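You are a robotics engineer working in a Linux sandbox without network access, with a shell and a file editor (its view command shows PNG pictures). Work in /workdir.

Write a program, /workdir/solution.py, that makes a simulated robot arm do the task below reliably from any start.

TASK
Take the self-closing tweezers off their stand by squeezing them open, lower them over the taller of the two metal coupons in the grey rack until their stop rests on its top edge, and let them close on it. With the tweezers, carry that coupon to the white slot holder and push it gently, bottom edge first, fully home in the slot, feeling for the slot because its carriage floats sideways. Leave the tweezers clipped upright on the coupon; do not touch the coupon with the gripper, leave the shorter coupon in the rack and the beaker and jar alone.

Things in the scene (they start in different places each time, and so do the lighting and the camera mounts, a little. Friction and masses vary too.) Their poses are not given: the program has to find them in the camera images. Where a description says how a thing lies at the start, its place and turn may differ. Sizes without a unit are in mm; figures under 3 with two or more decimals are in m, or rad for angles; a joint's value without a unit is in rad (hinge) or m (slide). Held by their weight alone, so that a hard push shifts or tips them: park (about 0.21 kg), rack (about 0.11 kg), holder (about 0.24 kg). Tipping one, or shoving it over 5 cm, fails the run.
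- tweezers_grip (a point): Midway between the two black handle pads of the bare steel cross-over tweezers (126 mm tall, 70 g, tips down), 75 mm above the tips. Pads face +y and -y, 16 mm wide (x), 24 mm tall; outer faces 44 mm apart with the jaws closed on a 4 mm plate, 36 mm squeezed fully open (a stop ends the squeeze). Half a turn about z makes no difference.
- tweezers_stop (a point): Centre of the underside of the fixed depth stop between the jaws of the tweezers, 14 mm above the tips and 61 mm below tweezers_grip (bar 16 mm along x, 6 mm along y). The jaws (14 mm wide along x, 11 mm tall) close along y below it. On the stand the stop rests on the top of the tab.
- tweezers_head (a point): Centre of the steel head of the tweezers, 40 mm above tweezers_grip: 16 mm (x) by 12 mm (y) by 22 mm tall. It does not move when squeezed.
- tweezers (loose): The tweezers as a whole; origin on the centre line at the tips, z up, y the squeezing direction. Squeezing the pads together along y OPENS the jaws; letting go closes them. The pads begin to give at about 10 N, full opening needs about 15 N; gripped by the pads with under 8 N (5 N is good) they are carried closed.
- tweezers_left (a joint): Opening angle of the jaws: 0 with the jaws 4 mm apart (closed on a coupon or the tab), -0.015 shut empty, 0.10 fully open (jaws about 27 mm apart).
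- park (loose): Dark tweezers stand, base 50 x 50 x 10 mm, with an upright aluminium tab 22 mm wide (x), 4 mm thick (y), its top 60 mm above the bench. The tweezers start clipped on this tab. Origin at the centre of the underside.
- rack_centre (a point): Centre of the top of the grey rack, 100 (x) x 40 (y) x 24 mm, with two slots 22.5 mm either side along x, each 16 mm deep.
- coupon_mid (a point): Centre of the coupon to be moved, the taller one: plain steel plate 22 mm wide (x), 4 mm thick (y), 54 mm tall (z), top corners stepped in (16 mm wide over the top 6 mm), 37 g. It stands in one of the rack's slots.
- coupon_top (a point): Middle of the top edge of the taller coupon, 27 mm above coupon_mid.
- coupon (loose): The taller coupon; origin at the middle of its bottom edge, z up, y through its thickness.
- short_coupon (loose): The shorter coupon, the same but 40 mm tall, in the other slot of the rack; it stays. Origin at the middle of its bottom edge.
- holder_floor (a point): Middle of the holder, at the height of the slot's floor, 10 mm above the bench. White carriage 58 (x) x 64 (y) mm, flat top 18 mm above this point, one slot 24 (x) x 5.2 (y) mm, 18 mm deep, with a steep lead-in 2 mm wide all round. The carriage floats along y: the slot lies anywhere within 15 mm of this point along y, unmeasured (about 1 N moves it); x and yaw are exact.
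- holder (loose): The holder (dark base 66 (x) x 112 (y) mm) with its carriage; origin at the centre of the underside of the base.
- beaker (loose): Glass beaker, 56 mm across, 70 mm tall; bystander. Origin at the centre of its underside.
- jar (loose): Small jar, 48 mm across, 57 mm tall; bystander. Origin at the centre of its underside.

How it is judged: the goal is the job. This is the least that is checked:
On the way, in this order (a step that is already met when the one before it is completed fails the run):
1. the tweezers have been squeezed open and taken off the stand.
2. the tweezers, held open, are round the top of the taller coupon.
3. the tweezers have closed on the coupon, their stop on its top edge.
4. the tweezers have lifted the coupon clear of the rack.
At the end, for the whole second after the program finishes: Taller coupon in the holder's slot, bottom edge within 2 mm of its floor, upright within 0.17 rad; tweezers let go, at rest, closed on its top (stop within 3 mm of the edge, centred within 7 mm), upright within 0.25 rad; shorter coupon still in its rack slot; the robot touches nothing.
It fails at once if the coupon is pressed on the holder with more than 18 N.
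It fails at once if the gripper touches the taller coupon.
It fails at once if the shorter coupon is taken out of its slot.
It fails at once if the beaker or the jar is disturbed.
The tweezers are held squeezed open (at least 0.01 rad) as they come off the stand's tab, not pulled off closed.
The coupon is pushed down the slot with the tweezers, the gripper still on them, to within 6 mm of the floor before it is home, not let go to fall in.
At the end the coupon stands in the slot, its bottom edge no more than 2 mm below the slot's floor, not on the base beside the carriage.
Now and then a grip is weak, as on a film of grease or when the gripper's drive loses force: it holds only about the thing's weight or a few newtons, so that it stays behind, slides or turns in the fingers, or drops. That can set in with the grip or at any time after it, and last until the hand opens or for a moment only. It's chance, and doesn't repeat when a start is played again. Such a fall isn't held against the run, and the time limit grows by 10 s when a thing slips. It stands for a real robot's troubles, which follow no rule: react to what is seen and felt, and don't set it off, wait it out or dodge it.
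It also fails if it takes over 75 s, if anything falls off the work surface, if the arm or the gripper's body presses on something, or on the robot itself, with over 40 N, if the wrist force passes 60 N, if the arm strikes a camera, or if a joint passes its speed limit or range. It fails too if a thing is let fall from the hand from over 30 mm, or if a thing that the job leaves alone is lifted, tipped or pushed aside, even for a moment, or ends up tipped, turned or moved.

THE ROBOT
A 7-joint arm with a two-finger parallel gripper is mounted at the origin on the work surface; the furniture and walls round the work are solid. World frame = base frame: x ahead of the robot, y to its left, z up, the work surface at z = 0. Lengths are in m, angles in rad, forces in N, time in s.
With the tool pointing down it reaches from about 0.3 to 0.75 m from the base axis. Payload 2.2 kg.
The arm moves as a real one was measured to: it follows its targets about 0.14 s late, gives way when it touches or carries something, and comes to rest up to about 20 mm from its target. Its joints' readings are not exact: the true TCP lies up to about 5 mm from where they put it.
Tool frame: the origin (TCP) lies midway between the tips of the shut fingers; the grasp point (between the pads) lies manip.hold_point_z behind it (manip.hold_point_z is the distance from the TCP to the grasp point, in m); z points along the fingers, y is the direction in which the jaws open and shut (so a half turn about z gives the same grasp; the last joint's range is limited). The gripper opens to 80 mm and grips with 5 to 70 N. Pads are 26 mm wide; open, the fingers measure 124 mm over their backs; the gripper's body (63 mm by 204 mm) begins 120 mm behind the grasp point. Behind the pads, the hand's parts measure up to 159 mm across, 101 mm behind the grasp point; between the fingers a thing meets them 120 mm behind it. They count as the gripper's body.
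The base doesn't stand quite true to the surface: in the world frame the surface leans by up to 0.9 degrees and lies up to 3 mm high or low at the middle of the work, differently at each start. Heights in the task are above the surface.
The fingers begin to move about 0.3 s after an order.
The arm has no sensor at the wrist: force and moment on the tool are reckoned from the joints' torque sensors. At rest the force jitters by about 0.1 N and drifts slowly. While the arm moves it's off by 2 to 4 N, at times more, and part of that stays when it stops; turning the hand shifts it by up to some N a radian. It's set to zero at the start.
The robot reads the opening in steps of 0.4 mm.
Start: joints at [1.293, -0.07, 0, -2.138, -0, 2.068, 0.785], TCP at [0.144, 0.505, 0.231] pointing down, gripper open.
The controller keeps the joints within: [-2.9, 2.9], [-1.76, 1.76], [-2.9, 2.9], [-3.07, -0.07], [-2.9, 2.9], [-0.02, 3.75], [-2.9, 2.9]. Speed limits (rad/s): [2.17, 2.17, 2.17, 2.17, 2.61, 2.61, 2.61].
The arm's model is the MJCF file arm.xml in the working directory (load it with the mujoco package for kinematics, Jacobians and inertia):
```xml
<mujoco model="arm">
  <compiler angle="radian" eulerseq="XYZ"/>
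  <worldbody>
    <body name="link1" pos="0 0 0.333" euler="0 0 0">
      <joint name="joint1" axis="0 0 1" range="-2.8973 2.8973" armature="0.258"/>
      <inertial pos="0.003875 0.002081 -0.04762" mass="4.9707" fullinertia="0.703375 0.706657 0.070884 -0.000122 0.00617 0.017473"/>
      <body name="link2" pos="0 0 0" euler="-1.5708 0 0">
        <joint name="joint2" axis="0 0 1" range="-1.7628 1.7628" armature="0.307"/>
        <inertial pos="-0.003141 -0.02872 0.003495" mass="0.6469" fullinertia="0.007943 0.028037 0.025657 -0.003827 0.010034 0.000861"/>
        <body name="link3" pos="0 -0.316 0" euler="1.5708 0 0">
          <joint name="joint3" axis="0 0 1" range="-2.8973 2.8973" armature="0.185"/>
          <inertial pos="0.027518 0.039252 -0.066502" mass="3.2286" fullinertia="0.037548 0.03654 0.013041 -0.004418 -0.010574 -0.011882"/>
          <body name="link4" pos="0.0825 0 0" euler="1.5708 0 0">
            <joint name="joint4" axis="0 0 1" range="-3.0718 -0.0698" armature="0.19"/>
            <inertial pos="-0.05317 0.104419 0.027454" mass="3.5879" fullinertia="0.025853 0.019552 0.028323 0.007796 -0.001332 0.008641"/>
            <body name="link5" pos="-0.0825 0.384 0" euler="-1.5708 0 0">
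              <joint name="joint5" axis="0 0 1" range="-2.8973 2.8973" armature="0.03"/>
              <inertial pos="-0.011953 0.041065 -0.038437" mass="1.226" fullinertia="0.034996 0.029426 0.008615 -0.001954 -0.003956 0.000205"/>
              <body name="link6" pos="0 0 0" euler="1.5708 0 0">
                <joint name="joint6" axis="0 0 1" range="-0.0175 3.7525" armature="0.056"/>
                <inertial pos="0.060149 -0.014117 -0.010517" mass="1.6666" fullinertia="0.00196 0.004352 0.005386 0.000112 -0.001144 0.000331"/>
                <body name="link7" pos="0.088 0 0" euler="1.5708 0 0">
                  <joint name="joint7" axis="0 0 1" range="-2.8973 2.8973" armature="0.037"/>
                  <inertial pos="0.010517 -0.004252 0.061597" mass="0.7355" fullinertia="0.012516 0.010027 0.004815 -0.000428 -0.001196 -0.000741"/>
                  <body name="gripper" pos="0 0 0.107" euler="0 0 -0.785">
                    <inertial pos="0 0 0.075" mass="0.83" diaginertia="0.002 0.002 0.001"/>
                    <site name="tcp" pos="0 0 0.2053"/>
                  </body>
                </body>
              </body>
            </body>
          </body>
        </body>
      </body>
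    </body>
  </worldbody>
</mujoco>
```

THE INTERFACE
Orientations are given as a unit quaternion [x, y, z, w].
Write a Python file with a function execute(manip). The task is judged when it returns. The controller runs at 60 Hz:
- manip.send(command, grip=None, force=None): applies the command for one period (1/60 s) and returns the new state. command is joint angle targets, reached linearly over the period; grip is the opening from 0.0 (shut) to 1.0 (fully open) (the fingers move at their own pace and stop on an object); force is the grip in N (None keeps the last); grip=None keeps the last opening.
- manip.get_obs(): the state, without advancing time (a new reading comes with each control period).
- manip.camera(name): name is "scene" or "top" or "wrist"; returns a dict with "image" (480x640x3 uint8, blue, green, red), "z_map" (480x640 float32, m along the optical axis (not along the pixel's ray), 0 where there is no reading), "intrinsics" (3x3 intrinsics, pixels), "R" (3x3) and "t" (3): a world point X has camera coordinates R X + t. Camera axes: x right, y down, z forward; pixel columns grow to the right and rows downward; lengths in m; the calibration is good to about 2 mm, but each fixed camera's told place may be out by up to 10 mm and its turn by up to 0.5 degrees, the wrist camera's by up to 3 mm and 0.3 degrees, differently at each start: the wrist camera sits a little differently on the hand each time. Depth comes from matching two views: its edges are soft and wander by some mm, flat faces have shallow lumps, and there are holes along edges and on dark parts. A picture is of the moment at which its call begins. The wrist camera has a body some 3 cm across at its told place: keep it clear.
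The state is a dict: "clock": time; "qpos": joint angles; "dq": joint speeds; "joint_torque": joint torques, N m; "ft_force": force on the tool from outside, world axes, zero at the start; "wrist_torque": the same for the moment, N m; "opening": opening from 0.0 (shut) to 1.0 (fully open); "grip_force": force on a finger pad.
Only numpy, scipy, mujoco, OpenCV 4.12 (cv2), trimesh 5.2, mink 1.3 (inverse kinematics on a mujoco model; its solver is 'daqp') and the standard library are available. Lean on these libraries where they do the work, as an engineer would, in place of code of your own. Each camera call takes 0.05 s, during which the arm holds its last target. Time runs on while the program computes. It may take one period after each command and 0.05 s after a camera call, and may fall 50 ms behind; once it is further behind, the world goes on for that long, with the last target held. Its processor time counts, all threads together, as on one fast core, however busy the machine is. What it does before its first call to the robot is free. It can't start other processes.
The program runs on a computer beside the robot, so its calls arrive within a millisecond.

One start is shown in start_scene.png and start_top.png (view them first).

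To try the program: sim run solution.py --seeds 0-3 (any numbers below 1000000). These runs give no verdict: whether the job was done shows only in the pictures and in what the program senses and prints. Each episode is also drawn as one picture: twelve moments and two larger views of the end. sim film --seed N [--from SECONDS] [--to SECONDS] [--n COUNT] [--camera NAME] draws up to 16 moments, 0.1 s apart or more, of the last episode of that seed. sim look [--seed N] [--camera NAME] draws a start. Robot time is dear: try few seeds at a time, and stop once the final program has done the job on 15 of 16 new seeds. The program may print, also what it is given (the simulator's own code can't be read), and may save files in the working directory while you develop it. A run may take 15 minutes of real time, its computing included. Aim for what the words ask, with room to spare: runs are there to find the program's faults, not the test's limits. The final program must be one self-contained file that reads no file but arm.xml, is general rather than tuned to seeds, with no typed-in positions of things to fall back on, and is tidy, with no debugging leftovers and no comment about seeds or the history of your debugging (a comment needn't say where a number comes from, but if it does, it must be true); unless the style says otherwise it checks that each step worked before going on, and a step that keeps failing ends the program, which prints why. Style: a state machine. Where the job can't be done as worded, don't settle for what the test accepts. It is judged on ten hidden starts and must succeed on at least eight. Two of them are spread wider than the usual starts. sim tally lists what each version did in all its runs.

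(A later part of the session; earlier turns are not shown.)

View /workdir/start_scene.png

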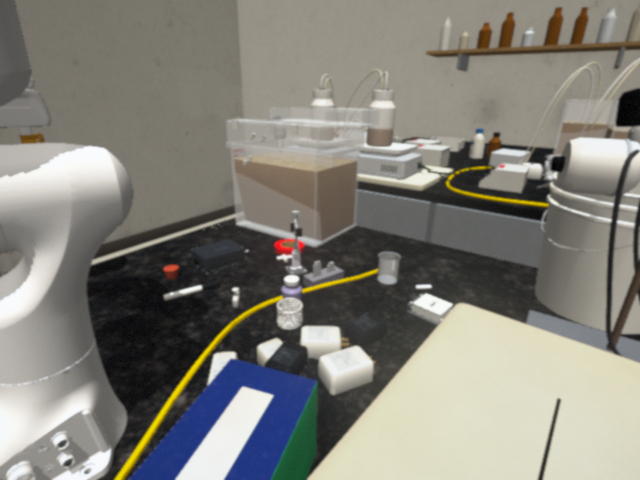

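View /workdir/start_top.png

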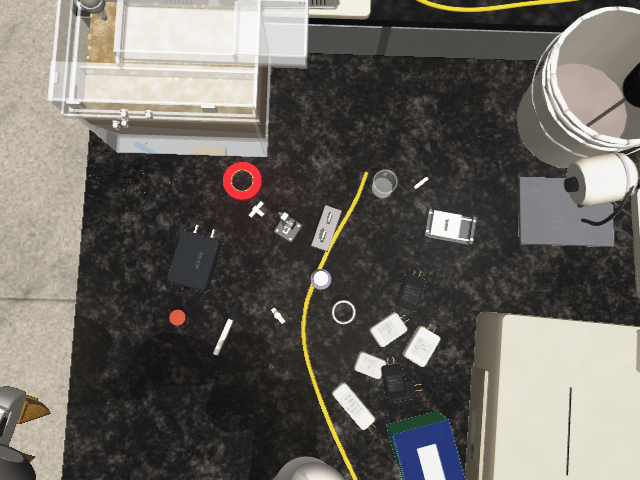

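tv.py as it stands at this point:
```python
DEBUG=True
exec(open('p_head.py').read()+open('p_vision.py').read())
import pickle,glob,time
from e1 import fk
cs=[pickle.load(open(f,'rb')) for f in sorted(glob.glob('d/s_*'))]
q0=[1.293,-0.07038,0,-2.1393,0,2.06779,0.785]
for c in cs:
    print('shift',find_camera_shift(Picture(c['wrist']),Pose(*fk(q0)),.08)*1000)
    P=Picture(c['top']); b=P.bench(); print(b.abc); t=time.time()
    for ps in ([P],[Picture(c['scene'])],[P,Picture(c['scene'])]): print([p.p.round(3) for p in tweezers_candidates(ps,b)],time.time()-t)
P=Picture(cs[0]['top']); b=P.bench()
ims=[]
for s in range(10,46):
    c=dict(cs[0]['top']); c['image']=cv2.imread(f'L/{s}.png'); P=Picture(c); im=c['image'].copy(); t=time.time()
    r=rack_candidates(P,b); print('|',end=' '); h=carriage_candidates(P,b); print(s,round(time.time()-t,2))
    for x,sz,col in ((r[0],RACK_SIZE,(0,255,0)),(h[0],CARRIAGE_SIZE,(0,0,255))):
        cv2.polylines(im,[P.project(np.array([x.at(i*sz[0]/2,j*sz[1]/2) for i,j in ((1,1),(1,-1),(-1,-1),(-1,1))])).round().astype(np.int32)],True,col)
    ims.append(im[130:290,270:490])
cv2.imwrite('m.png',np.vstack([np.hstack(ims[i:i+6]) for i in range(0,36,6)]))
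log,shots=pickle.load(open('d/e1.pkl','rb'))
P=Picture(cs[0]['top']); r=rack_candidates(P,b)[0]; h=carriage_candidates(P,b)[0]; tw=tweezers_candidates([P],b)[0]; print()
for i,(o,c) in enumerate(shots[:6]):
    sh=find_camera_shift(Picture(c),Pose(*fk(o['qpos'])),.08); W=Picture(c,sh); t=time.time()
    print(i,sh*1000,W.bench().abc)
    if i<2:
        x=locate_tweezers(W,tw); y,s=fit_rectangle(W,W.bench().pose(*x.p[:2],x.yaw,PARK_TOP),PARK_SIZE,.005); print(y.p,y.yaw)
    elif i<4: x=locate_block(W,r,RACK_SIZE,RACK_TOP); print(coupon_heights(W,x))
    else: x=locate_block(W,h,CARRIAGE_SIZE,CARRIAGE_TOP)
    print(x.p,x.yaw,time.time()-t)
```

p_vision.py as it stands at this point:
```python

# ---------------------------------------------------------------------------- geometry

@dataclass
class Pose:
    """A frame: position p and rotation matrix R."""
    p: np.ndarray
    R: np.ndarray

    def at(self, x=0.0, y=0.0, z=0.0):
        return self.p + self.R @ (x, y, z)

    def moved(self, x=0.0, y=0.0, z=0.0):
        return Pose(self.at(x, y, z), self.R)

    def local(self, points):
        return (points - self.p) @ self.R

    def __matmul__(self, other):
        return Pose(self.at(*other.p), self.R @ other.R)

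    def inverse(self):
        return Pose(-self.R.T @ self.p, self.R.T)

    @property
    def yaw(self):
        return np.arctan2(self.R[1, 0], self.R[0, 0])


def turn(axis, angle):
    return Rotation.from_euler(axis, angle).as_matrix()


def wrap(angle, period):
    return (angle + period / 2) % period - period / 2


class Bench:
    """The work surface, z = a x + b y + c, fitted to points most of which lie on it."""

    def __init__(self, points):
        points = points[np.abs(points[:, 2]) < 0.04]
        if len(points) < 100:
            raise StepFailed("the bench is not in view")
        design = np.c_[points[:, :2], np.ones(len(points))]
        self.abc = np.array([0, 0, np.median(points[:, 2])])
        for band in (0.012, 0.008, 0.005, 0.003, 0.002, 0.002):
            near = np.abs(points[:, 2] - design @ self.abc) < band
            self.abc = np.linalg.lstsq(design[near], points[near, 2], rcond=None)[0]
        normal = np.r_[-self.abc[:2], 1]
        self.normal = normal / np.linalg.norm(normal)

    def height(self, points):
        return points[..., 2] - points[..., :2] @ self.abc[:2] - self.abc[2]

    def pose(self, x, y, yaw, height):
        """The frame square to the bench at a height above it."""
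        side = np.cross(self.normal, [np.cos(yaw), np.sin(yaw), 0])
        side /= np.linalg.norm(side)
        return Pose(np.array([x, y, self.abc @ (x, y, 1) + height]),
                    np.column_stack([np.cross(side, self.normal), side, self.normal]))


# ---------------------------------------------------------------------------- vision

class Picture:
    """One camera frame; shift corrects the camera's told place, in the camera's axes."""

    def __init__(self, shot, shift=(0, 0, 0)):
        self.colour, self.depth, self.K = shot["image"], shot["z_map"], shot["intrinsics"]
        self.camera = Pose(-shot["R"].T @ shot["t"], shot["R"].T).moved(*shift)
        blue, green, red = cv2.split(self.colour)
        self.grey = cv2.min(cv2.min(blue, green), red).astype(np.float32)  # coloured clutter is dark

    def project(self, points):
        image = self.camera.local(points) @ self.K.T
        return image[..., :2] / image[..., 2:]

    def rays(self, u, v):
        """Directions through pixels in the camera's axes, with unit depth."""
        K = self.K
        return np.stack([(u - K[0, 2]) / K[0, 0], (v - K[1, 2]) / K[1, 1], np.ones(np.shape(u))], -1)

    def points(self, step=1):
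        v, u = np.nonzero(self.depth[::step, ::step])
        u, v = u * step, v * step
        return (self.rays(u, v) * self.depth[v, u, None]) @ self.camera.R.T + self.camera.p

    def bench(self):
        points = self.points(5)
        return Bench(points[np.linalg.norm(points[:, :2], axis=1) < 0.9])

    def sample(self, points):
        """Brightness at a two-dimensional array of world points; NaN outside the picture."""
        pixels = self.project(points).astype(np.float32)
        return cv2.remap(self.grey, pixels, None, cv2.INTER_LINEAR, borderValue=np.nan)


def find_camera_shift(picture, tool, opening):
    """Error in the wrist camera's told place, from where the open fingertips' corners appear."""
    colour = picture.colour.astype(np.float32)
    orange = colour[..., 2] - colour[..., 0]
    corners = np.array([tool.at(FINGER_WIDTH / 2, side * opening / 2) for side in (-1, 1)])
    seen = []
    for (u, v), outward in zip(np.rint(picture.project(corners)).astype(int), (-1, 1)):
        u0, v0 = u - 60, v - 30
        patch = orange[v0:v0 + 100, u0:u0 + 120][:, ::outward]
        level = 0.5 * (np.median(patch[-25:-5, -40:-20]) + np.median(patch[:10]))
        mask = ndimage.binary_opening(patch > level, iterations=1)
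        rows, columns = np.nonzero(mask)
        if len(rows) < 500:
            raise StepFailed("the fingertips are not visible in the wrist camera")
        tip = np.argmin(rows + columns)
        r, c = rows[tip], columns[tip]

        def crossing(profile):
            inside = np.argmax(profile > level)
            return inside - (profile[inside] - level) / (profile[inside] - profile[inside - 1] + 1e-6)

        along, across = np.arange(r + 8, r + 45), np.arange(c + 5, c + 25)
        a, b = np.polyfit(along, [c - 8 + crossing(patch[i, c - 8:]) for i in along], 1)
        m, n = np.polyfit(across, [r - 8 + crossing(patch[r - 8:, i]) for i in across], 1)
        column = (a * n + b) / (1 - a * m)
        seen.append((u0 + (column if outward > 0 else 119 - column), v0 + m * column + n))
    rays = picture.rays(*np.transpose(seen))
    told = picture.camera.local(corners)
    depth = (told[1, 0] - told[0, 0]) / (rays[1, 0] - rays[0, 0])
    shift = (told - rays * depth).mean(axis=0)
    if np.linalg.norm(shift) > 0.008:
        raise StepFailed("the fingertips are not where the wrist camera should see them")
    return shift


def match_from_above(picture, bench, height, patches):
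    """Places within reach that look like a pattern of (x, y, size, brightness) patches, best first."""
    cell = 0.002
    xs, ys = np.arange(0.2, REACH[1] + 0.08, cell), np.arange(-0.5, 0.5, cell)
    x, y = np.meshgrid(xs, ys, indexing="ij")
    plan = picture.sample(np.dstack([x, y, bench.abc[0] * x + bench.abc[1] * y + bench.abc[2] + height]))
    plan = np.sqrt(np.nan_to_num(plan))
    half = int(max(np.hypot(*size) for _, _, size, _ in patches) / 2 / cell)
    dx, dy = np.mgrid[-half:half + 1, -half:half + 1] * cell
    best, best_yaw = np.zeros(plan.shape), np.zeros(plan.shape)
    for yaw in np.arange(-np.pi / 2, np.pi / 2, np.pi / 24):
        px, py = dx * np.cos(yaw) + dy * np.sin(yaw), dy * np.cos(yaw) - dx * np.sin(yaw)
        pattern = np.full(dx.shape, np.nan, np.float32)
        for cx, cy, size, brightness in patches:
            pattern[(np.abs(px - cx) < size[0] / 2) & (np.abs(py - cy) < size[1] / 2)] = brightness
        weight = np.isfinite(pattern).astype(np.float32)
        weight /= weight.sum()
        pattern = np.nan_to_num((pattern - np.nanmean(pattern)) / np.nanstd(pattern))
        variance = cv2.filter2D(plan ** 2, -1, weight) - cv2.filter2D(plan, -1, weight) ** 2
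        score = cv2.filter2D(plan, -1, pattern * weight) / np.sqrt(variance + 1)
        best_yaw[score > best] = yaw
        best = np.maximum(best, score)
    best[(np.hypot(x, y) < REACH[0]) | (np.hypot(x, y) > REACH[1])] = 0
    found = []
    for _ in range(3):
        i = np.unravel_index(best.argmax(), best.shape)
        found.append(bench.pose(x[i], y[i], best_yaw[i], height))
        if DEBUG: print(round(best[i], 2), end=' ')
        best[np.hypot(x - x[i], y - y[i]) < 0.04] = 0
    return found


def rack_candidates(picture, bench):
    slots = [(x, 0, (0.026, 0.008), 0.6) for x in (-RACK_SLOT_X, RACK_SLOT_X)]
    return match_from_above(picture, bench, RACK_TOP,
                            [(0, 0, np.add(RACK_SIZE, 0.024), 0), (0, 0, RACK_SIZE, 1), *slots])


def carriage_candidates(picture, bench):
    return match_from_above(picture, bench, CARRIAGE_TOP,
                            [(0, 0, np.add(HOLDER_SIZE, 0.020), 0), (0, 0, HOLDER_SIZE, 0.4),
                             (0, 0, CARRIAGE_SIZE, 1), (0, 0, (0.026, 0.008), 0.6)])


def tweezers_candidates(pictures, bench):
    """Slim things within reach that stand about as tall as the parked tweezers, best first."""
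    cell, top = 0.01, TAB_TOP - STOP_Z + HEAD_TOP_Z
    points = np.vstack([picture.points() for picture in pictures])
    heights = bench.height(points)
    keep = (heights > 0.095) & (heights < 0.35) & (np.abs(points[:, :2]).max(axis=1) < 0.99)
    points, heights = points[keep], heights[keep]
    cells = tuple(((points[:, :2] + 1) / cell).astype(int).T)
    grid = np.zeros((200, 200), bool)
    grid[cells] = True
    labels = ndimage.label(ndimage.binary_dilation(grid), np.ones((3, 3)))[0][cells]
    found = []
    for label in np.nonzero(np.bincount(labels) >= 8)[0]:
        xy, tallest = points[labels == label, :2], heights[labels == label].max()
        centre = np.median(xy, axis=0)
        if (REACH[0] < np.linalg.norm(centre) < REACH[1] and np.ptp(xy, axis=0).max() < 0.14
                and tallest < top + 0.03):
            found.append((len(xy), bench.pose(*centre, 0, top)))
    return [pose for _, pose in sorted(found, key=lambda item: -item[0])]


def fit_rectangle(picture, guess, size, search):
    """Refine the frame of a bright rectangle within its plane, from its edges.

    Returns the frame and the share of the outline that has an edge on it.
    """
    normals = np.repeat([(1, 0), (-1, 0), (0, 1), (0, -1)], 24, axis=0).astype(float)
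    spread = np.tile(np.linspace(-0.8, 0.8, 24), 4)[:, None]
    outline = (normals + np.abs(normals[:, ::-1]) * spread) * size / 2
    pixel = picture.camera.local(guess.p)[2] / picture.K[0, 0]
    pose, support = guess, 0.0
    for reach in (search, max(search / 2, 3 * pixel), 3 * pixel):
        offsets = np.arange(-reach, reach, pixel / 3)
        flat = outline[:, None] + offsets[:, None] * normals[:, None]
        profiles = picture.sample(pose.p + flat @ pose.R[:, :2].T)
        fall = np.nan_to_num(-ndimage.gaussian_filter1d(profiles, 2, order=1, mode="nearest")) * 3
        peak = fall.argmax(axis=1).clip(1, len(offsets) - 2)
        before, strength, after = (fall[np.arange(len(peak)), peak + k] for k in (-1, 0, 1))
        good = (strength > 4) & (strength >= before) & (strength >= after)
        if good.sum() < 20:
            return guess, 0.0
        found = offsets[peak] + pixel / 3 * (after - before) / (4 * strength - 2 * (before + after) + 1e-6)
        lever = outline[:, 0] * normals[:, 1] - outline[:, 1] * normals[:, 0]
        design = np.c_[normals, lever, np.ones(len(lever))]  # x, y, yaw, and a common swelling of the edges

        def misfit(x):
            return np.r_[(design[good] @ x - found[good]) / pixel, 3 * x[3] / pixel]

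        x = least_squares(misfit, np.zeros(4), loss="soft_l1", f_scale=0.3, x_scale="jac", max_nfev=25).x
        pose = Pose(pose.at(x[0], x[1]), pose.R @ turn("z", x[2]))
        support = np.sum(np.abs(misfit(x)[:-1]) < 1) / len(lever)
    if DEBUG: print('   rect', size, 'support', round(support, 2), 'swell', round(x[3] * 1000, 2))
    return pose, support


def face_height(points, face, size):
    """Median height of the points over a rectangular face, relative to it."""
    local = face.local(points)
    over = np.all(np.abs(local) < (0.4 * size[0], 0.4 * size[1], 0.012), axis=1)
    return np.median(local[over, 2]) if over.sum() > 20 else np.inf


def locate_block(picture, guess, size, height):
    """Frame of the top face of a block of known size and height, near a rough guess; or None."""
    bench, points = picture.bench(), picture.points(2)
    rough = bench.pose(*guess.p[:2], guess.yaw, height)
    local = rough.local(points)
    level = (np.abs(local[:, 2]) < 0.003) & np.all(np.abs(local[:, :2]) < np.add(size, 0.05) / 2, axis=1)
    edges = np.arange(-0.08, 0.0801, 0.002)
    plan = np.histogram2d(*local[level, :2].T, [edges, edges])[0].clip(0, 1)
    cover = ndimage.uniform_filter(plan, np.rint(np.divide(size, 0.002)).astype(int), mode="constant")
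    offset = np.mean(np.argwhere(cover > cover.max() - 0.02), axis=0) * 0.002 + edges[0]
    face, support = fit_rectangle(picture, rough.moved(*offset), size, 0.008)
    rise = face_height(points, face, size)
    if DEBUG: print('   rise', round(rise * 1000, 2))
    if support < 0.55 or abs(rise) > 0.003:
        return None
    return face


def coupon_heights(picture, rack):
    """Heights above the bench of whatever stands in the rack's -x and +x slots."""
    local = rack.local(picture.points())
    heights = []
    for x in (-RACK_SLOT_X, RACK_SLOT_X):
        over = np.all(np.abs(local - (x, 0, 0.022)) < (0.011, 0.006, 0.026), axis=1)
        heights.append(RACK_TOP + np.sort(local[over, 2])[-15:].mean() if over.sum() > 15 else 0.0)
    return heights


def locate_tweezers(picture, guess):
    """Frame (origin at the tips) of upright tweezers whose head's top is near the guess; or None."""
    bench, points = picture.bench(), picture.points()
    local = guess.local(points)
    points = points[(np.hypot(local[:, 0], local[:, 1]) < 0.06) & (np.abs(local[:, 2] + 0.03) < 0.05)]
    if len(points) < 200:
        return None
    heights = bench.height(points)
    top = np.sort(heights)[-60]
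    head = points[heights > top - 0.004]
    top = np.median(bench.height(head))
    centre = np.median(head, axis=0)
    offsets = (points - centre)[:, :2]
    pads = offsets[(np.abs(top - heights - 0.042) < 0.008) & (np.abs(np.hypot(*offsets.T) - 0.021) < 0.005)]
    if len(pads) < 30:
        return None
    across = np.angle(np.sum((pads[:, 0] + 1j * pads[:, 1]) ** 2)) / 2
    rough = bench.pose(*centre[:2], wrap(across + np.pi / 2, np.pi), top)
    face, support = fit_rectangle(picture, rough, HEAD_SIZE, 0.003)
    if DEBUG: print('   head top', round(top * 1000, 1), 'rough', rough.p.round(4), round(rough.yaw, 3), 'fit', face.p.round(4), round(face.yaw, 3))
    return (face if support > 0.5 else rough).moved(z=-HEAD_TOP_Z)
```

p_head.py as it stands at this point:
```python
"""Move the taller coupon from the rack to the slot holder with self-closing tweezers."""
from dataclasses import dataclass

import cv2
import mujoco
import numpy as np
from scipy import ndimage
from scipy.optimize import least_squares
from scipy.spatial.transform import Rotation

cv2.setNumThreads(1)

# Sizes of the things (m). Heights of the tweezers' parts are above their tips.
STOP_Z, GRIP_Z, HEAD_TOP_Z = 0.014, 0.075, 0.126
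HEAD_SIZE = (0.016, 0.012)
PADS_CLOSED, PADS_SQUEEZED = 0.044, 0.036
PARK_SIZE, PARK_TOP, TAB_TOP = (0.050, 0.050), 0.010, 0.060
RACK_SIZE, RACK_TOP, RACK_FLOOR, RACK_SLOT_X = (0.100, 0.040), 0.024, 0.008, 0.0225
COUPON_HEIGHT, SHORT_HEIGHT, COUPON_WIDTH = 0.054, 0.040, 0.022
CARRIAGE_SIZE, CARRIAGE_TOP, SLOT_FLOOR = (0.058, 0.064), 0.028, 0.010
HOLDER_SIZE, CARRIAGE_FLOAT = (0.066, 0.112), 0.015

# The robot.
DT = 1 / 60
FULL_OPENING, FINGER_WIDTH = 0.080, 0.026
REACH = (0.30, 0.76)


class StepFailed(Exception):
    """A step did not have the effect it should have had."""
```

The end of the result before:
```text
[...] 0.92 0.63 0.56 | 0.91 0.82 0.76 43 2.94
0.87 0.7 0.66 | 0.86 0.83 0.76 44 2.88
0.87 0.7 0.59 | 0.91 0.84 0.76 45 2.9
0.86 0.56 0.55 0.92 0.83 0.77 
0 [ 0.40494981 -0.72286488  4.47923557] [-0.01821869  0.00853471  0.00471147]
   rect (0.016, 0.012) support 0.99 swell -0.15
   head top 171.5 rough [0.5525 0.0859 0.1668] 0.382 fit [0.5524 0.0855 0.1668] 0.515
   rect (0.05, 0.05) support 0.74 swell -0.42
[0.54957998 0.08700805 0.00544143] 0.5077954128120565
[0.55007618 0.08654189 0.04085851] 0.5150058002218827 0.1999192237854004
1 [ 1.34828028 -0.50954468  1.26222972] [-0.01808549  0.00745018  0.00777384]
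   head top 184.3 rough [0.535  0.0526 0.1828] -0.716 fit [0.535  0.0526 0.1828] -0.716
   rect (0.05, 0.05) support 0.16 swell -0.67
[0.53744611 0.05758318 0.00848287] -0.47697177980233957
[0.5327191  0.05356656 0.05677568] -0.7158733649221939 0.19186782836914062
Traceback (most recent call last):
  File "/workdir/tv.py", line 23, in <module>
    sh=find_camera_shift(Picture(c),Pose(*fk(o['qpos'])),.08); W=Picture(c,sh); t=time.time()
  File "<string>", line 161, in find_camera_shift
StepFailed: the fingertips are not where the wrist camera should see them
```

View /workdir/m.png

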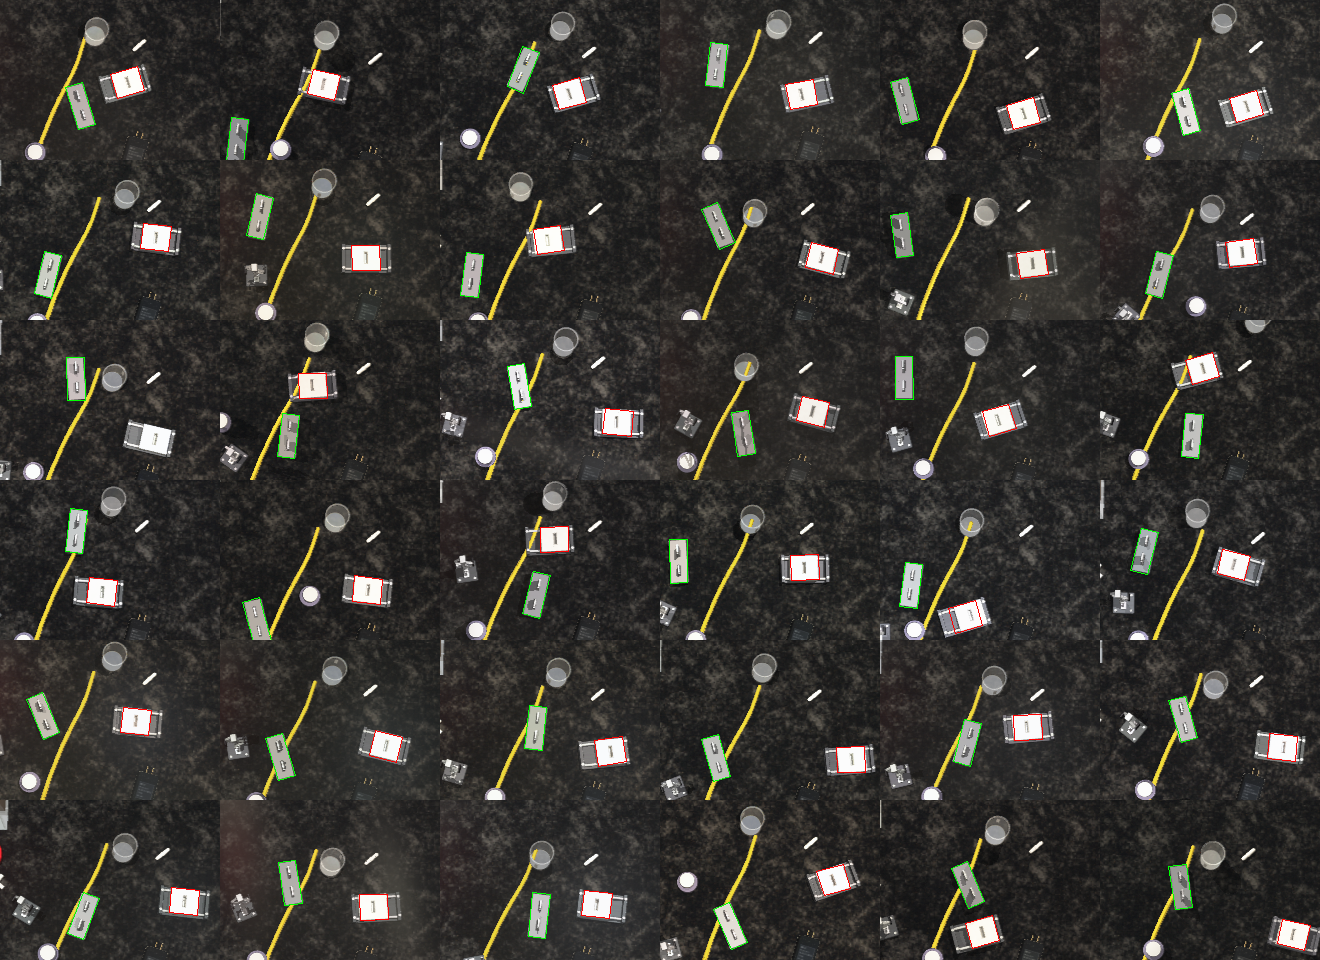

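```bash
cd /workdir; python - <<'E'
s=open('p_vision.py').read()
a=s.index('def match_from_above'); b=s.index('def tweezers_candidates')
s=s[:a]+'''def find_blocks(picture, bench, size, height, patterns):
    """Bright rectangles of a size within reach, ranked by their likeness to the best of some patterns.

    A pattern is a list of (x, y, size, brightness) patches, painted one over another.
    """
    cell = 0.002
    x, y = np.mgrid[0.2:REACH[1] + 0.08:cell, -0.5:0.5:cell]
    plan = np.nan_to_num(picture.sample(np.dstack([x, y, np.dstack([x, y]) @ bench.abc[:2] + bench.abc[2] + height])))
    grid = np.moveaxis(np.mgrid[-0.08:0.0801:cell, -0.08:0.0801:cell], 0, -1)
    painted = np.full((len(patterns), *grid.shape[:2]), np.nan)
    for canvas, patches in zip(painted, patterns):
        for cx, cy, patch, brightness in patches:
            canvas[np.all(np.abs(grid - (cx, cy)) < np.divide(patch, 2), axis=-1)] = brightness

    def likeness(pose):
        seen = np.sqrt(np.nan_to_num(picture.sample(pose.p + grid @ pose.R[:, :2].T)))
        return max(np.corrcoef(seen[np.isfinite(c)], c[np.isfinite(c)])[0, 1] for c in painted)

    found = []
    disc = cv2.getStructuringElement(cv2.MORPH_ELLIPSE, (9, 9))
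    for level in np.linspace(np.median(plan) + 25, 235, 9):
        mask = cv2.morphologyEx(ndimage.binary_fill_holes(plan > level).astype(np.uint8), cv2.MORPH_OPEN, disc)
        for contour in cv2.findContours(mask, cv2.RETR_EXTERNAL, cv2.CHAIN_APPROX_SIMPLE)[0]:
            (column, row), sides, angle = cv2.minAreaRect(contour)
            centre = (x[0, 0] + row * cell, y[0, 0] + column * cell)
            for quarter, sides in enumerate((sides[::-1], sides)):
                misfit = np.abs(np.multiply(sides, cell) + cell - size).max()
                if misfit < 0.012 and REACH[0] < np.hypot(*centre) < REACH[1]:
                    pose = bench.pose(*centre, wrap(quarter * np.pi / 2 - np.radians(angle), np.pi), height)
                    found.append((likeness(pose), pose))
    distinct = []
    for score, pose in sorted(found, key=lambda item: -item[0]):
        if all(np.linalg.norm(pose.p - other.p) > 0.03 for other in distinct):
            distinct.append(pose)
            if DEBUG: print(round(score, 2), end=' ')
    return distinct


def rack_candidates(picture, bench):
    pattern = [(0, 0, np.add(RACK_SIZE, 0.024), 0), (0, 0, RACK_SIZE, 1),
               *[(x, 0, (0.026, 0.008), 0.6) for x in (-RACK_SLOT_X, RACK_SLOT_X)]]
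    return find_blocks(picture, bench, RACK_SIZE, RACK_TOP, [pattern])


def carriage_candidates(picture, bench):
    patterns = [[(0, y, np.add(HOLDER_SIZE, 0.020), 0), (0, y, HOLDER_SIZE, 0.5),
                 (0, 0, CARRIAGE_SIZE, 1), (0, 0, (0.026, 0.008), 0.6)]
                for y in np.linspace(-CARRIAGE_FLOAT, CARRIAGE_FLOAT, 7)]
    return find_blocks(picture, bench, CARRIAGE_SIZE, CARRIAGE_TOP, patterns)


'''+s[b:]
s=s.replace('''    def project(self, points):''','''    def without_fingers(self):
        """Drop the depth readings on and just around the orange fingers."""
        fingers = cv2.inRange(cv2.cvtColor(self.colour, cv2.COLOR_BGR2HSV), (10, 130, 50), (26, 255, 255))
        self.depth = np.where(cv2.dilate(fingers, np.ones((9, 9), np.uint8)), 0, self.depth)
        return self

    def project(self, points):''')
open('p_vision.py','w').write(s)
s=open('tv.py').read()
s=s.replace("sh=find_camera_shift(Picture(c),Pose(*fk(o['qpos'])),.08); W=Picture(c,sh)","sh=np.array([1.34,-.5,1.43])/1000; W=Picture(c,sh).without_fingers()")
open('tv.py','w').write(s)
E
OMP_NUM_THREADS=1 python tv.py
```

View /workdir/m.png

```text
shift [ 1.34423519 -0.49881899  1.43206458]
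[-0.01457073  0.00510579  0.00408418]
[array([0.55 , 0.091, 0.169])] 0.1317291259765625
[array([0.572, 0.091, 0.168])] 0.22832179069519043
[array([0.555, 0.091, 0.168])] 0.4657480716705322
shift [-1.40470472 -0.91736476  1.64746108]
[-0.00220478  0.00827528  0.01269696]
[array([0.478, 0.025, 0.184])] 0.10239577293395996
[array([0.472, 0.023, 0.184])] 0.20757031440734863
[array([0.473, 0.024, 0.184])] 0.44409918785095215
0.94 | 0.94 0.81 0.71 0.71 0.61 0.45 10 0.43
0.88 0.66 | 0.94 0.73 0.7 0.55 0.45 11 0.41
0.94 | 0.93 0.81 0.72 0.66 0.54 0.5 12 0.43
0.92 | 0.94 0.73 0.71 0.7 0.59 0.47 13 0.42
0.92 | 0.95 0.73 0.72 0.62 0.43 14 0.42
0.91 | 0.92 0.73 0.68 0.58 0.45 15 0.41
0.94 | 0.94 0.82 0.71 0.68 0.55 0.48 16 0.42
0.92 | 0.94 0.82 0.74 0.69 0.47 0.36 17 0.42
0.95 | 0.94 0.82 0.71 0.7 0.49 18 0.43
0.94 | 0.92 0.81 0.71 0.67 0.57 0.47 19 0.44
0.87 | 0.93 0.79 0.73 0.72 0.41 20 0.4
0.93 | 0.93 0.81 0.72 0.66 0.43 21 0.42
0.94 | 0.93 0.82 0.72 0.71 0.45 22 0.43
0.91 | 0.94 0.83 0.71 0.71 0.44 23 0.41
0.92 | 0.92 0.82 0.72 0.63 0.59 0.44 24 0.49
0.93 | 0.93 0.83 0.72 0.68 0.55 0.41 25 0.45
0.94 | 0.95 0.82 0.72 0.71 0.58 0.46 26 0.45
0.94 | 0.93 0.81 0.71 0.53 0.45 27 0.45
0.93 0.69 | 0.93 0.73 0.67 0.55 0.47 28 0.48
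0.93 0.69 | 0.94 0.82 0.73 0.7 0.6 0.49 29 0.49
0.9 | 0.91 0.81 0.72 0.67 0.44 30 0.49
0.93 | 0.92 0.82 0.72 0.65 0.58 0.41 31 0.46
0.94 | 0.95 0.82 0.72 0.68 0.57 0.47 32 0.49
0.91 0.76 | 0.93 0.82 0.72 0.71 0.55 0.46 33 0.45
0.92 | 0.94 0.82 0.73 0.67 0.59 0.44 34 0.46
0.92 | 0.94 0.82 0.73 0.69 0.59 0.45 35 0.44
0.94 0.71 | 0.95 0.72 0.68 0.56 0.47 36 0.46
0.94 0.72 | 0.95 0.82 0.72 0.69 0.51 37 0.47
0.91 | 0.93 0.73 0.71 0.59 0.48 38 0.4
0.94 | 0.92 0.82 0.74 0.73 0.71 0.57 0.48 0.36 39 0.43
0.91 | 0.94 0.74 0.69 0.58 0.45 40 0.43
0.94 | 0.93 0.83 0.73 0.69 0.5 41 0.5
0.94 | 0.92 0.74 0.67 0.42 42 0.51
0.94 | 0.95 0.81 0.72 0.71 0.46 43 0.64
0.9 | 0.95 0.82 0.73 0.71 0.41 44 0.45
0.9 | 0.95 0.82 0.72 0.7 0.54 0.43 45 0.47
0.9 0.25 0.94 0.82 0.73 0.69 0.61 0.49 
0 [ 1.34 -0.5   1.43] [-0.01818613  0.00858965  0.00772408]
   rect (0.016, 0.012) support 0.99 swell -0.15
   head top 171.5 rough [0.5536 0.0854 0.1699] 0.382 fit [0.5532 0.0849 0.1699] 0.515
   rect (0.05, 0.05) support 0.74 swell -0.42
[0.55043755 0.08641526 0.00845603] 0.5077308142990703
[0.55093967 0.08595604 0.04387989] 0.5150556766559603 0.19004178047180176
1 [ 1.34 -0.5   1.43] [-0.01806951  0.00749244  0.00759644]
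   rect (0.016, 0.012) support 0.98 swell -0.2
   head top 171.5 rough [0.5543 0.0845 0.1697] 0.436 fit [0.5535 0.0838 0.1697] 0.51
   rect (0.05, 0.05) support 0.75 swell -0.46
[0.55077214 0.08508887 0.00828178] 0.5206536280334044
[0.55125846 0.08473562 0.0437221 ] 0.510457425693033 0.1471855640411377
2 [ 1.34 -0.5   1.43] [-0.01451068  0.00922415  0.00757841]
   rect (0.1, 0.04) support 1.0 swell 0.23
   rise -0.03
[np.float64(0.059139334232994785), np.float64(0.046355948537610644)]
[ 0.59972379 -0.10609774  0.02189735] 0.20008715064903038 0.13504290580749512
3 [ 1.34 -0.5   1.43] [-0.014571    0.00836646  0.00739488]
   rect (0.1, 0.04) support 1.0 swell 0.2
   rise 0.04
[np.float64(0.06206620373211506), np.float64(0.047921913861489404)]
[ 0.59970534 -0.10714791  0.02176012] 0.19776386611245184 0.16754388809204102
4 [ 1.34 -0.5   1.43] [-0.01202696  0.00935724  0.00781694]
   rect (0.058, 0.064) support 1.0 swell 0.33
   rise -0.15
[ 0.53969857 -0.26684612  0.02682907] -0.1565772979954965 0.07560420036315918
5 [ 1.34 -0.5   1.43] [-0.01226883  0.00863368  0.00757935]
   rect (0.058, 0.064) support 0.99 swell 0.36
   rise -0.14
[ 0.5393279  -0.2680474   0.02664819] -0.15741793008127797 0.07533407211303711
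```

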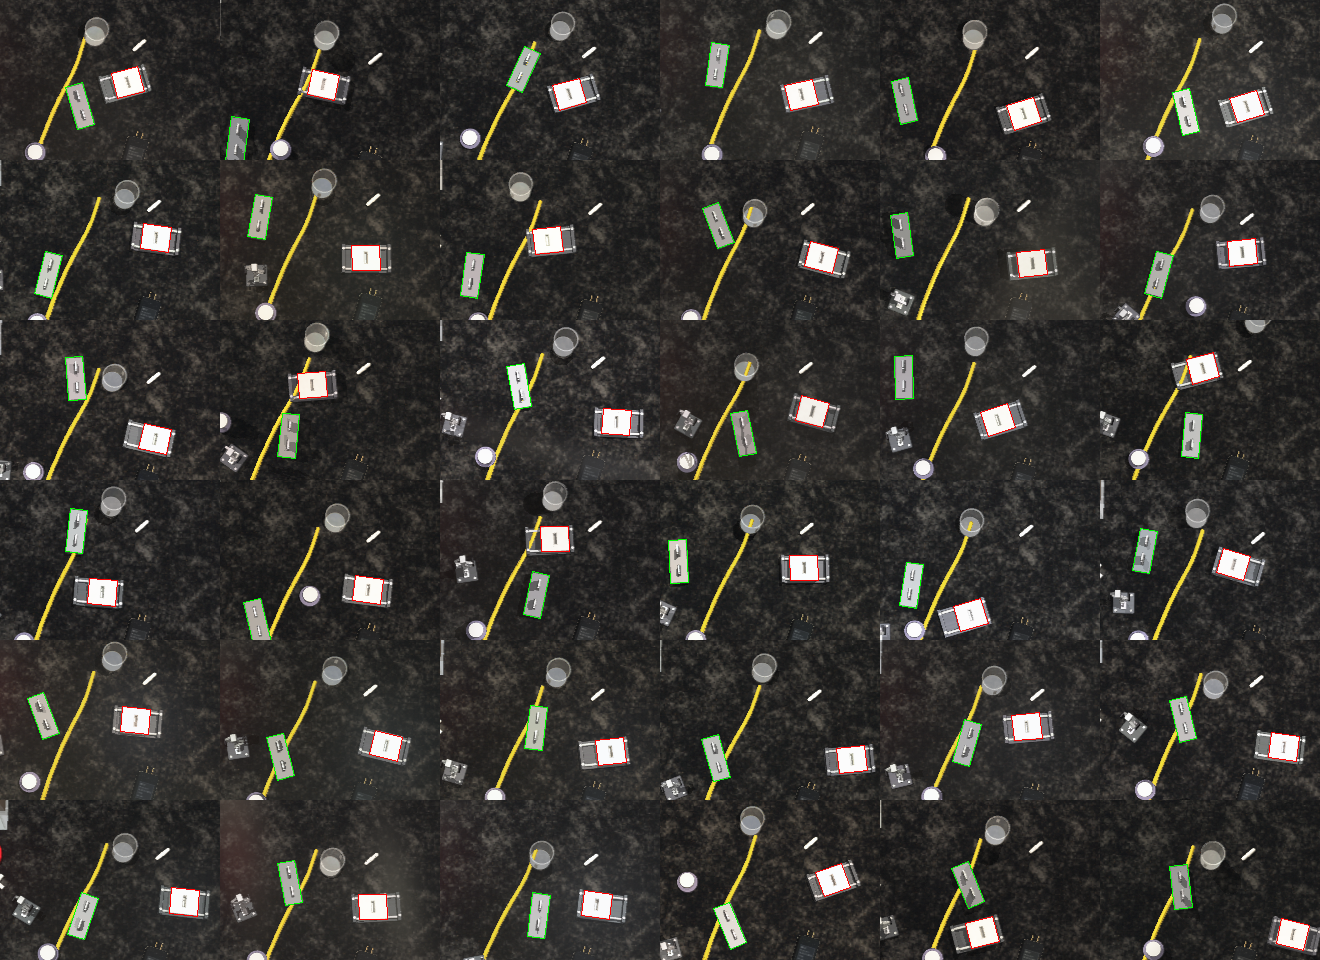

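```bash
cd /workdir; sed -i 's/^import mujoco$/import mink\nimport mujoco/; s/^from dataclasses import dataclass/from collections import deque\nfrom dataclasses import dataclass/' p_head.py
cat > p_arm.py <<'E'

# ---------------------------------------------------------------------------- motion

class Arm:
    """Tracks tool poses closely by inverting a model of the arm's own soft, sticky controller."""

    JOINT_STIFFNESS = np.diag([40.0, 30, 50, 25, 35, 25, 10])
    JOINT_DAMPING = np.diag([4.0, 6, 5, 5, 3, 2, 1])
    TOOL_STIFFNESS = np.diag([400.0] * 3 + [15.0] * 3)
    TOOL_DAMPING = np.diag([37.0] * 3 + [2.0] * 3)
    FRICTION = np.array([0.84, 1.49, 0.8, 0.91, 0.6, 0.49, 0.4])
    POSITION_GAIN, VELOCITY_GAIN, INTEGRAL_GAIN = 2.0, 10.0, 6.0
    MAX_BIAS = np.array([3.0, 5, 3, 4, 2, 2, 1])

    def __init__(self, manip):
        self.manip = manip
        self.model = mujoco.MjModel.from_xml_path("arm.xml")
        self.data = mujoco.MjData(self.model)
        self.plan = mink.Configuration(self.model)
        self.reach = mink.FrameTask("tcp", "site", position_cost=1.0, orientation_cost=0.5)
        self.elbow = mink.PostureTask(self.model, cost=[0, 0, 0.05, 0, 0, 0, 0])
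        self.elbow.set_target(np.zeros(7))
        self.limits = [mink.ConfigurationLimit(self.model, min_distance_from_limits=0.05)]
        self.forces = deque(maxlen=5)
        self.bias = np.zeros(7)
        self.order = {}
        self.read(manip.get_obs())
        self.command = self.obs["qpos"]
        self.stop_here()

    def read(self, obs):
        self.obs = obs
        self.forces.append(obs["ft_force"])
        self.data.qpos[:] = obs["qpos"]
        mujoco.mj_forward(self.model, self.data)
        self.tool = Pose(self.data.site_xpos[0].copy(), self.data.site_xmat[0].reshape(3, 3).copy())

    @property
    def force(self):
        return np.mean(self.forces, axis=0)

    @property
    def opening(self):
        return self.obs["opening"] * FULL_OPENING

    def stop_here(self):
        """Make the present pose the one that is held."""
        self.target = self.tool
        self.plan.update(self.obs["qpos"])
        self.path = deque([self.plan.q] * 4, maxlen=4)

    def step(self, target=None, integrate=True):
        """One control period towards a tool pose."""
        self.target = target or self.target
        self.reach.set_target(mink.SE3.from_rotation_and_translation(mink.SO3.from_matrix(self.target.R), self.target.p))
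        for _ in range(2):
            change = mink.solve_ik(self.plan, [self.reach, self.elbow], 1.0, "daqp", damping=1e-8, limits=self.limits)
            self.plan.integrate_inplace(change, 1.0)
        self.path.append(self.plan.q)
        now, before, ahead, after = self.path
        speed, acceleration = (after - before) / (2 * DT), (after - 2 * ahead + before) / DT ** 2
        error, speed_error = now - self.obs["qpos"], (before - now) / DT - self.obs["dq"]

        J, inertial = np.zeros((6, 7)), np.zeros(7)
        mujoco.mj_jacSite(self.model, self.data, J[:3], J[3:], 0)
        mujoco.mj_mulM(self.model, self.data, inertial, acceleration + self.VELOCITY_GAIN * speed_error)
        stiffness = self.JOINT_STIFFNESS + J.T @ self.TOOL_STIFFNESS @ J
        damping = self.JOINT_DAMPING + J.T @ self.TOOL_DAMPING @ J
        if integrate:
            self.bias += self.INTEGRAL_GAIN * DT * stiffness @ error.clip(-0.003, 0.003)
            self.bias = self.bias.clip(-self.MAX_BIAS, self.MAX_BIAS)
        friction = self.FRICTION * np.clip(0.9 * np.tanh(speed / 0.004) + 0.4 * np.tanh(error / 0.0015), -1, 1)
        torque = inertial + damping @ speed + friction + self.bias
        self.send(ahead + self.POSITION_GAIN * error + np.linalg.solve(stiffness, torque))

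    def send(self, command):
        self.command = np.clip(command, *self.model.jnt_range.T)
        self.read(self.manip.send(self.command, **self.order))

    def wait(self, seconds):
        """Hold the last command: the joints' friction keeps the arm still."""
        for _ in range(round(seconds / DT)):
            self.send(self.command)

    def grip(self, opening, force):
        self.order = {"grip": opening / FULL_OPENING, "force": force}

    def move(self, goal, speed=0.25, settle=True, watch=None):
        """Straight, smooth move at a mean speed; watch() is called every period and may raise."""
        start = self.target
        spin = Rotation.from_matrix(goal.R @ start.R.T).as_rotvec()
        distance, angle = np.linalg.norm(goal.p - start.p), np.linalg.norm(spin)
        duration = max(0.25, distance / speed, angle / 0.8, np.sqrt(distance / 0.17), np.sqrt(angle / 0.9))
        for s in np.linspace(0, 1, round(duration / DT) + 1)[1:]:
            s = s ** 3 * (10 - 15 * s + 6 * s * s)
            self.step(Pose(start.p + s * (goal.p - start.p), Rotation.from_rotvec(s * spin).as_matrix() @ start.R))
            if watch:
                watch()
        for count in range(40 if settle else 0):
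            self.step()
            if count > 5 and np.linalg.norm(self.tool.p - goal.p) < 0.0005 and np.abs(self.obs["dq"]).max() < 0.005:
                break

    def press(self, distance, limit, speed=0.015):
        """Creep along the tool's axis until the force against it passes a limit; True if it did."""
        start, quiet = self.target, []
        for count in range(1, round(distance / speed / DT) + 8):
            travel = speed * DT * (count - 5 * (1 - np.exp(-count / 5)))
            against = -self.force @ start.R[:, 2]
            if count < 25:
                quiet.append(against)
            push = against - np.mean(quiet[-15:])
            if push > limit:
                return True
            self.step(start.moved(z=travel), integrate=push < limit / 2)
        return False

E
cat > p_task.py <<'E'
FLIP = np.diag([1.0, -1, -1])
def execute(manip):
    arm = Arm(manip)
    shift = find_camera_shift(Picture(manip.camera("wrist")), arm.tool, arm.opening); print('shift', shift*1000)
    top = Picture(manip.camera("top")); bench = top.bench()
    tw = tweezers_candidates([top], bench)[0]; rack = rack_candidates(top, bench)[0]; car = carriage_candidates(top, bench)[0]
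    arm.wait(.05)
    def look(): return Picture(manip.camera("wrist"), shift).without_fingers()
    def hand(f): return Pose(f.p, f.R @ FLIP)
    def note(s): print(f"{arm.obs['clock']:.1f} {s} err {np.round((arm.tool.p-arm.target.p)*1000,1)} open {arm.opening*1000:.1f} gf {arm.obs['grip_force']:.1f} F {arm.force.round(1)} bias {arm.bias.round(1)}")
    arm.move(hand(rack.moved(-.03, .017, .19)), .3); note('rack')
    p = look(); rack = locate_block(p, rack, RACK_SIZE, RACK_TOP); hs = coupon_heights(p, rack); print(hs, rack.p)
    sx = RACK_SLOT_X * (1 if hs[1] > hs[0] else -1)
    arm.move(hand(tw.moved(-.02, .017, .04))); tw = locate_tweezers(look(), tw); note('tw')
    arm.move(hand(tw.moved(0, 0, HEAD_TOP_Z + .02))); tw = locate_tweezers(look(), tw.moved(z=HEAD_TOP_Z)); note('tw')
    G = GRIP_Z - manip.hold_point_z
    arm.move(hand(tw.moved(z=G)), .08); note('at'); look()
    arm.grip(0, 5); arm.wait(1.2); note('light'); look()
    arm.grip(0, 25); arm.wait(.8); note('squeezed'); look()
    arm.stop_here(); arm.move(hand(tw.moved(z=G + .06)), .08); note('up'); look()
    c = rack.moved(sx, 0, RACK_FLOOR - RACK_TOP + COUPON_HEIGHT - STOP_Z + G)
    arm.move(hand(c.moved(z=.06))); arm.move(hand(c.moved(z=.03))); note('over'); rack = locate_block(look(), rack, RACK_SIZE, RACK_TOP) or rack; print(rack.p)
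    c = rack.moved(sx, 0, RACK_FLOOR - RACK_TOP + COUPON_HEIGHT - STOP_Z + G)
    arm.move(hand(c.moved(z=.009)), .05); note('near')
    print(arm.press(.015, 3.5), c.local(arm.tool.p)); note('touch'); arm.wait(.2); look()
    arm.grip(0, 5); arm.wait(1.); note('closed?'); look()
    if arm.opening < .042: arm.grip(.046, 5); arm.wait(1.); note('closed2'); arm.grip(0, 5); arm.wait(.8); note('closed3'); look()
    arm.stop_here(); arm.move(hand(c.moved(z=.09)), .06); note('lifted'); look()
    B = G - STOP_Z + COUPON_HEIGHT
    arm.move(hand(car.moved(z=B + .07)), .2); note('car'); car = locate_block(look(), car, CARRIAGE_SIZE, CARRIAGE_TOP); print(car.p)
    arm.move(hand(car.moved(z=B + .012)), .08); note('car'); car = locate_block(look(), car, CARRIAGE_SIZE, CARRIAGE_TOP) or car; print(car.p)
    arm.move(hand(car.moved(z=B + .008))); 
    print(arm.press(.032, 4), car.local(arm.tool.p) - [0, 0, B]); note('home'); arm.wait(.2); look()
    arm.grip(.08, 5); arm.wait(1.); note('open'); look()
    arm.stop_here(); arm.move(arm.tool.moved(z=-.11), .1); look()
E
cat > p_dev.py <<'E'

DEBUG = True
_execute = execute
def execute(manip):
    import pickle, traceback
    class W:
        hold_point_z = manip.hold_point_z
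        log, shots, tag = [], [], None
        def get_obs(s): return manip.get_obs()
        def send(s, q, **k):
            o = manip.send(q, **k); s.log.append((np.array(q), o)); return o
        def camera(s, n):
            o = manip.get_obs(); c = manip.camera(n); c['name'] = n; s.shots.append((o, c))
            if n == 'top' and s.tag is None: s.tag = '%05d' % (int(abs(c['t'][0]) * 1e7) % 100000); print('TAG', s.tag)
            return c
    w = W()
    np.set_printoptions(precision=4, suppress=True, linewidth=200)
    try: _execute(w)
    except Exception: traceback.print_exc(file=__import__('sys').stdout)
    finally: pickle.dump((w.log, w.shots), open(f'd/r{w.tag}.pkl', 'wb'))
E
cat > mk.sh <<'E'
cat p_head.py p_vision.py p_arm.py p_task.py p_dev.py > dev.py
cat p_head.py p_vision.py p_arm.py p_task.py | grep -v 'if DEBUG' > solution.py
E
sh mk.sh; cat > ta.py <<'E'
import dev,off,numpy as np,time
from dev import *
a=Arm(off.Fake()); t=time.time()
for p in ([.55,0,.25],[.55,0,.12],[.5,-.25,.15]):
    a.move(Pose(np.array(p),turn('z',.3)@FLIP)); print(a.obs['clock'],(a.tool.p-p)*1000,a.obs['qpos'].round(2),time.time()-t)
print(a.press(.02,3),a.tool.p)
E
python ta.py && sim run dev.py --seeds 1
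```

```text
2.7166666666665926 [-0.03123627 -0.15690625 -0.01235215] [-0.   -0.01 -0.   -2.02  0.    2.01  0.48] 0.44576549530029297
3.69999999999987 [-0.10967065 -0.15478273  0.31655795] [-0.    0.14  0.   -2.19  0.    2.32  0.48] 0.6036646366119385
5.049999999999794 [ 0.0250377   0.01386968 -0.03299454] [-0.46  0.12  0.   -2.13  0.    2.24  0.02] 0.8235828876495361
False [ 0.49996821 -0.24996287  0.13003886]
seed 1: ran (28.54 s, 0.09 s of it while the program computed)
  peaks (forces smoothed over 0.04 s; joint_speed as a share of its limit): {'wrist_N': 6.22, 'joint_speed': 0.62}
  printed:
    shift [ 1.3787 -0.5248  1.0767]
    TAG 47738
    0.9 0.25 0.94 0.82 0.73 0.69 0.61 0.48 2.8 rack err [ 0.1 -0.3 -0.1] open 80.1 gf 0.0 F [-3.7  1.9 -0.6] bias [-1.2 -1.4 -0.3  0.8 -0.5  0.2  0. ]
       rect (0.1, 0.04) support 1.0 swell 0.19
       rise 0.04
    [np.float64(0.059875407145262544), np.float64(0.046702142558543394)] [ 0.5997 -0.106   0.0221]
       rect (0.016, 0.012) support 1.0 swell -0.18
       head top 171.6 rough [0.5542 0.0849 0.17  ] 0.466 fit [0.5534 0.0844 0.1701] 0.518
    4.5 tw err [-0.3  0.  -0.3] open 80.1 gf 0.0 F [-3.7  0.2 -0.1] bias [ 0.5 -1.9  0.2  1.4  0.1  0.3  0.1]
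       rect (0.016, 0.012) support 0.9 swell -0.19
       head top 171.5 rough [0.5548 0.0843 0.1703] 0.472 fit [0.554  0.084  0.1703] 0.525
    5.8 tw err [ 0.3 -0.2  0.3] open 80.1 gf 0.0 F [-3.1  0.8  1.2] bias [ 0.9 -1.7  0.7  1.3  1.1  0.5  0.1]
    7.1 at err [ 0.1 -0.3  0. ] open 80.1 gf 0.0 F [-0.5  0.5  1.1] bias [ 1.4 -1.5  1.3  1.   1.3  0.4  0. ]
    8.3 light err [ 0.  -0.2  0. ] open 42.9 gf 5.0 F [-0.9 -0.6  2. ] bias [ 1.4 -1.5  1.3  1.   1.3  0.4  0. ]
    9.2 squeezed err [ 0.  -0.2  0. ] open 34.3 gf 25.0 F [-1.9  0.   0.3] bias [ 1.4 -1.5  1.3  1.   1.3  0.4  0. ]
    10.6 up err [ 0.2  0.6 -0.2] open 34.3 gf 25.0 F [-1.7 -0.3 -2.3] bias [-0.1 -1.9 -0.   0.9  0.5 -0.2  0.2]
    13.5 over err [-0.5 -0.1  0.3] open 34.3 gf 25.0 F [-2.   0.3  0.4] bias [ 0.6 -1.9  0.6  1.5  0.   0.7 -0.1]
       rect (0.1, 0.04) support 0.82 swell 0.11
       rise -0.02
    [ 0.6    -0.1072  0.0223]
    14.7 near err [-0.2  0.7  0. ] open 34.3 gf 25.0 F [-2.9  1.  -0. ] bias [-0.2 -1.9 -0.1  1.7 -0.2  0.9  0. ]
    True [ 0.0012 -0.0003 -0.0026]
    15.7 touch err [ 1.2 -0.   2.6] open 34.3 gf 25.0 F [-3.4 -0.2  4. ] bias [-1.  -1.8 -0.8  1.4 -0.5  0.6  0.1]
    16.9 closed? err [ 2.5 -0.5  2.3] open 42.9 gf 5.0 F [-5.  -0.1  6. ] bias [-1.  -1.8 -0.8  1.4 -0.5  0.6  0.1]
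    18.7 lifted err [ 0.1  0.3 -0.1] open 42.9 gf 5.0 F [-3.4  0.1 -2. ] bias [-1.4 -2.1 -1.3  1.1 -1.  -0.1  0.1]
    20.3 car err [-0.7 -1.1 -0.1] open 42.9 gf 5.0 F [-4.4  1.1 -1.5] bias [-0.3 -2.5 -0.3  1.6  0.   0.4  0.1]
       rect (0.058, 0.064) support 0.96 swell 0.37
       rise -0.26
    [ 0.5399 -0.2668  0.0272]
    21.5 car err [-0.4 -0.2  0.2] open 42.9 gf 5.0 F [-3.2  0.3  0.1] bias [ 0.8 -2.3  0.8  1.7  0.8  0.8  0. ]
       rect (0.058, 0.064) support 0.72 swell 0.57
       rise -0.22
    [ 0.5456 -0.2685  0.0271]
    True [ 0.0006 -0.0002 -0.0207]
    24.7 home err [ 0.6 -0.3  2.8] open 42.9 gf 5.0 F [-4.   1.8  4.3] bias [ 0.1 -2.3  0.4  1.6  1.2  0.6 -0.1]
    25.9 open err [-0.6  0.2 -7.8] open 80.1 gf 0.0 F [-2.9  1.3  0.6] bias [ 0.1 -2.3  0.4  1.6  1.2  0.6 -0.1]
seed 1 drawn, picture: /workdir/pics/film_4_1.png
1 run
```

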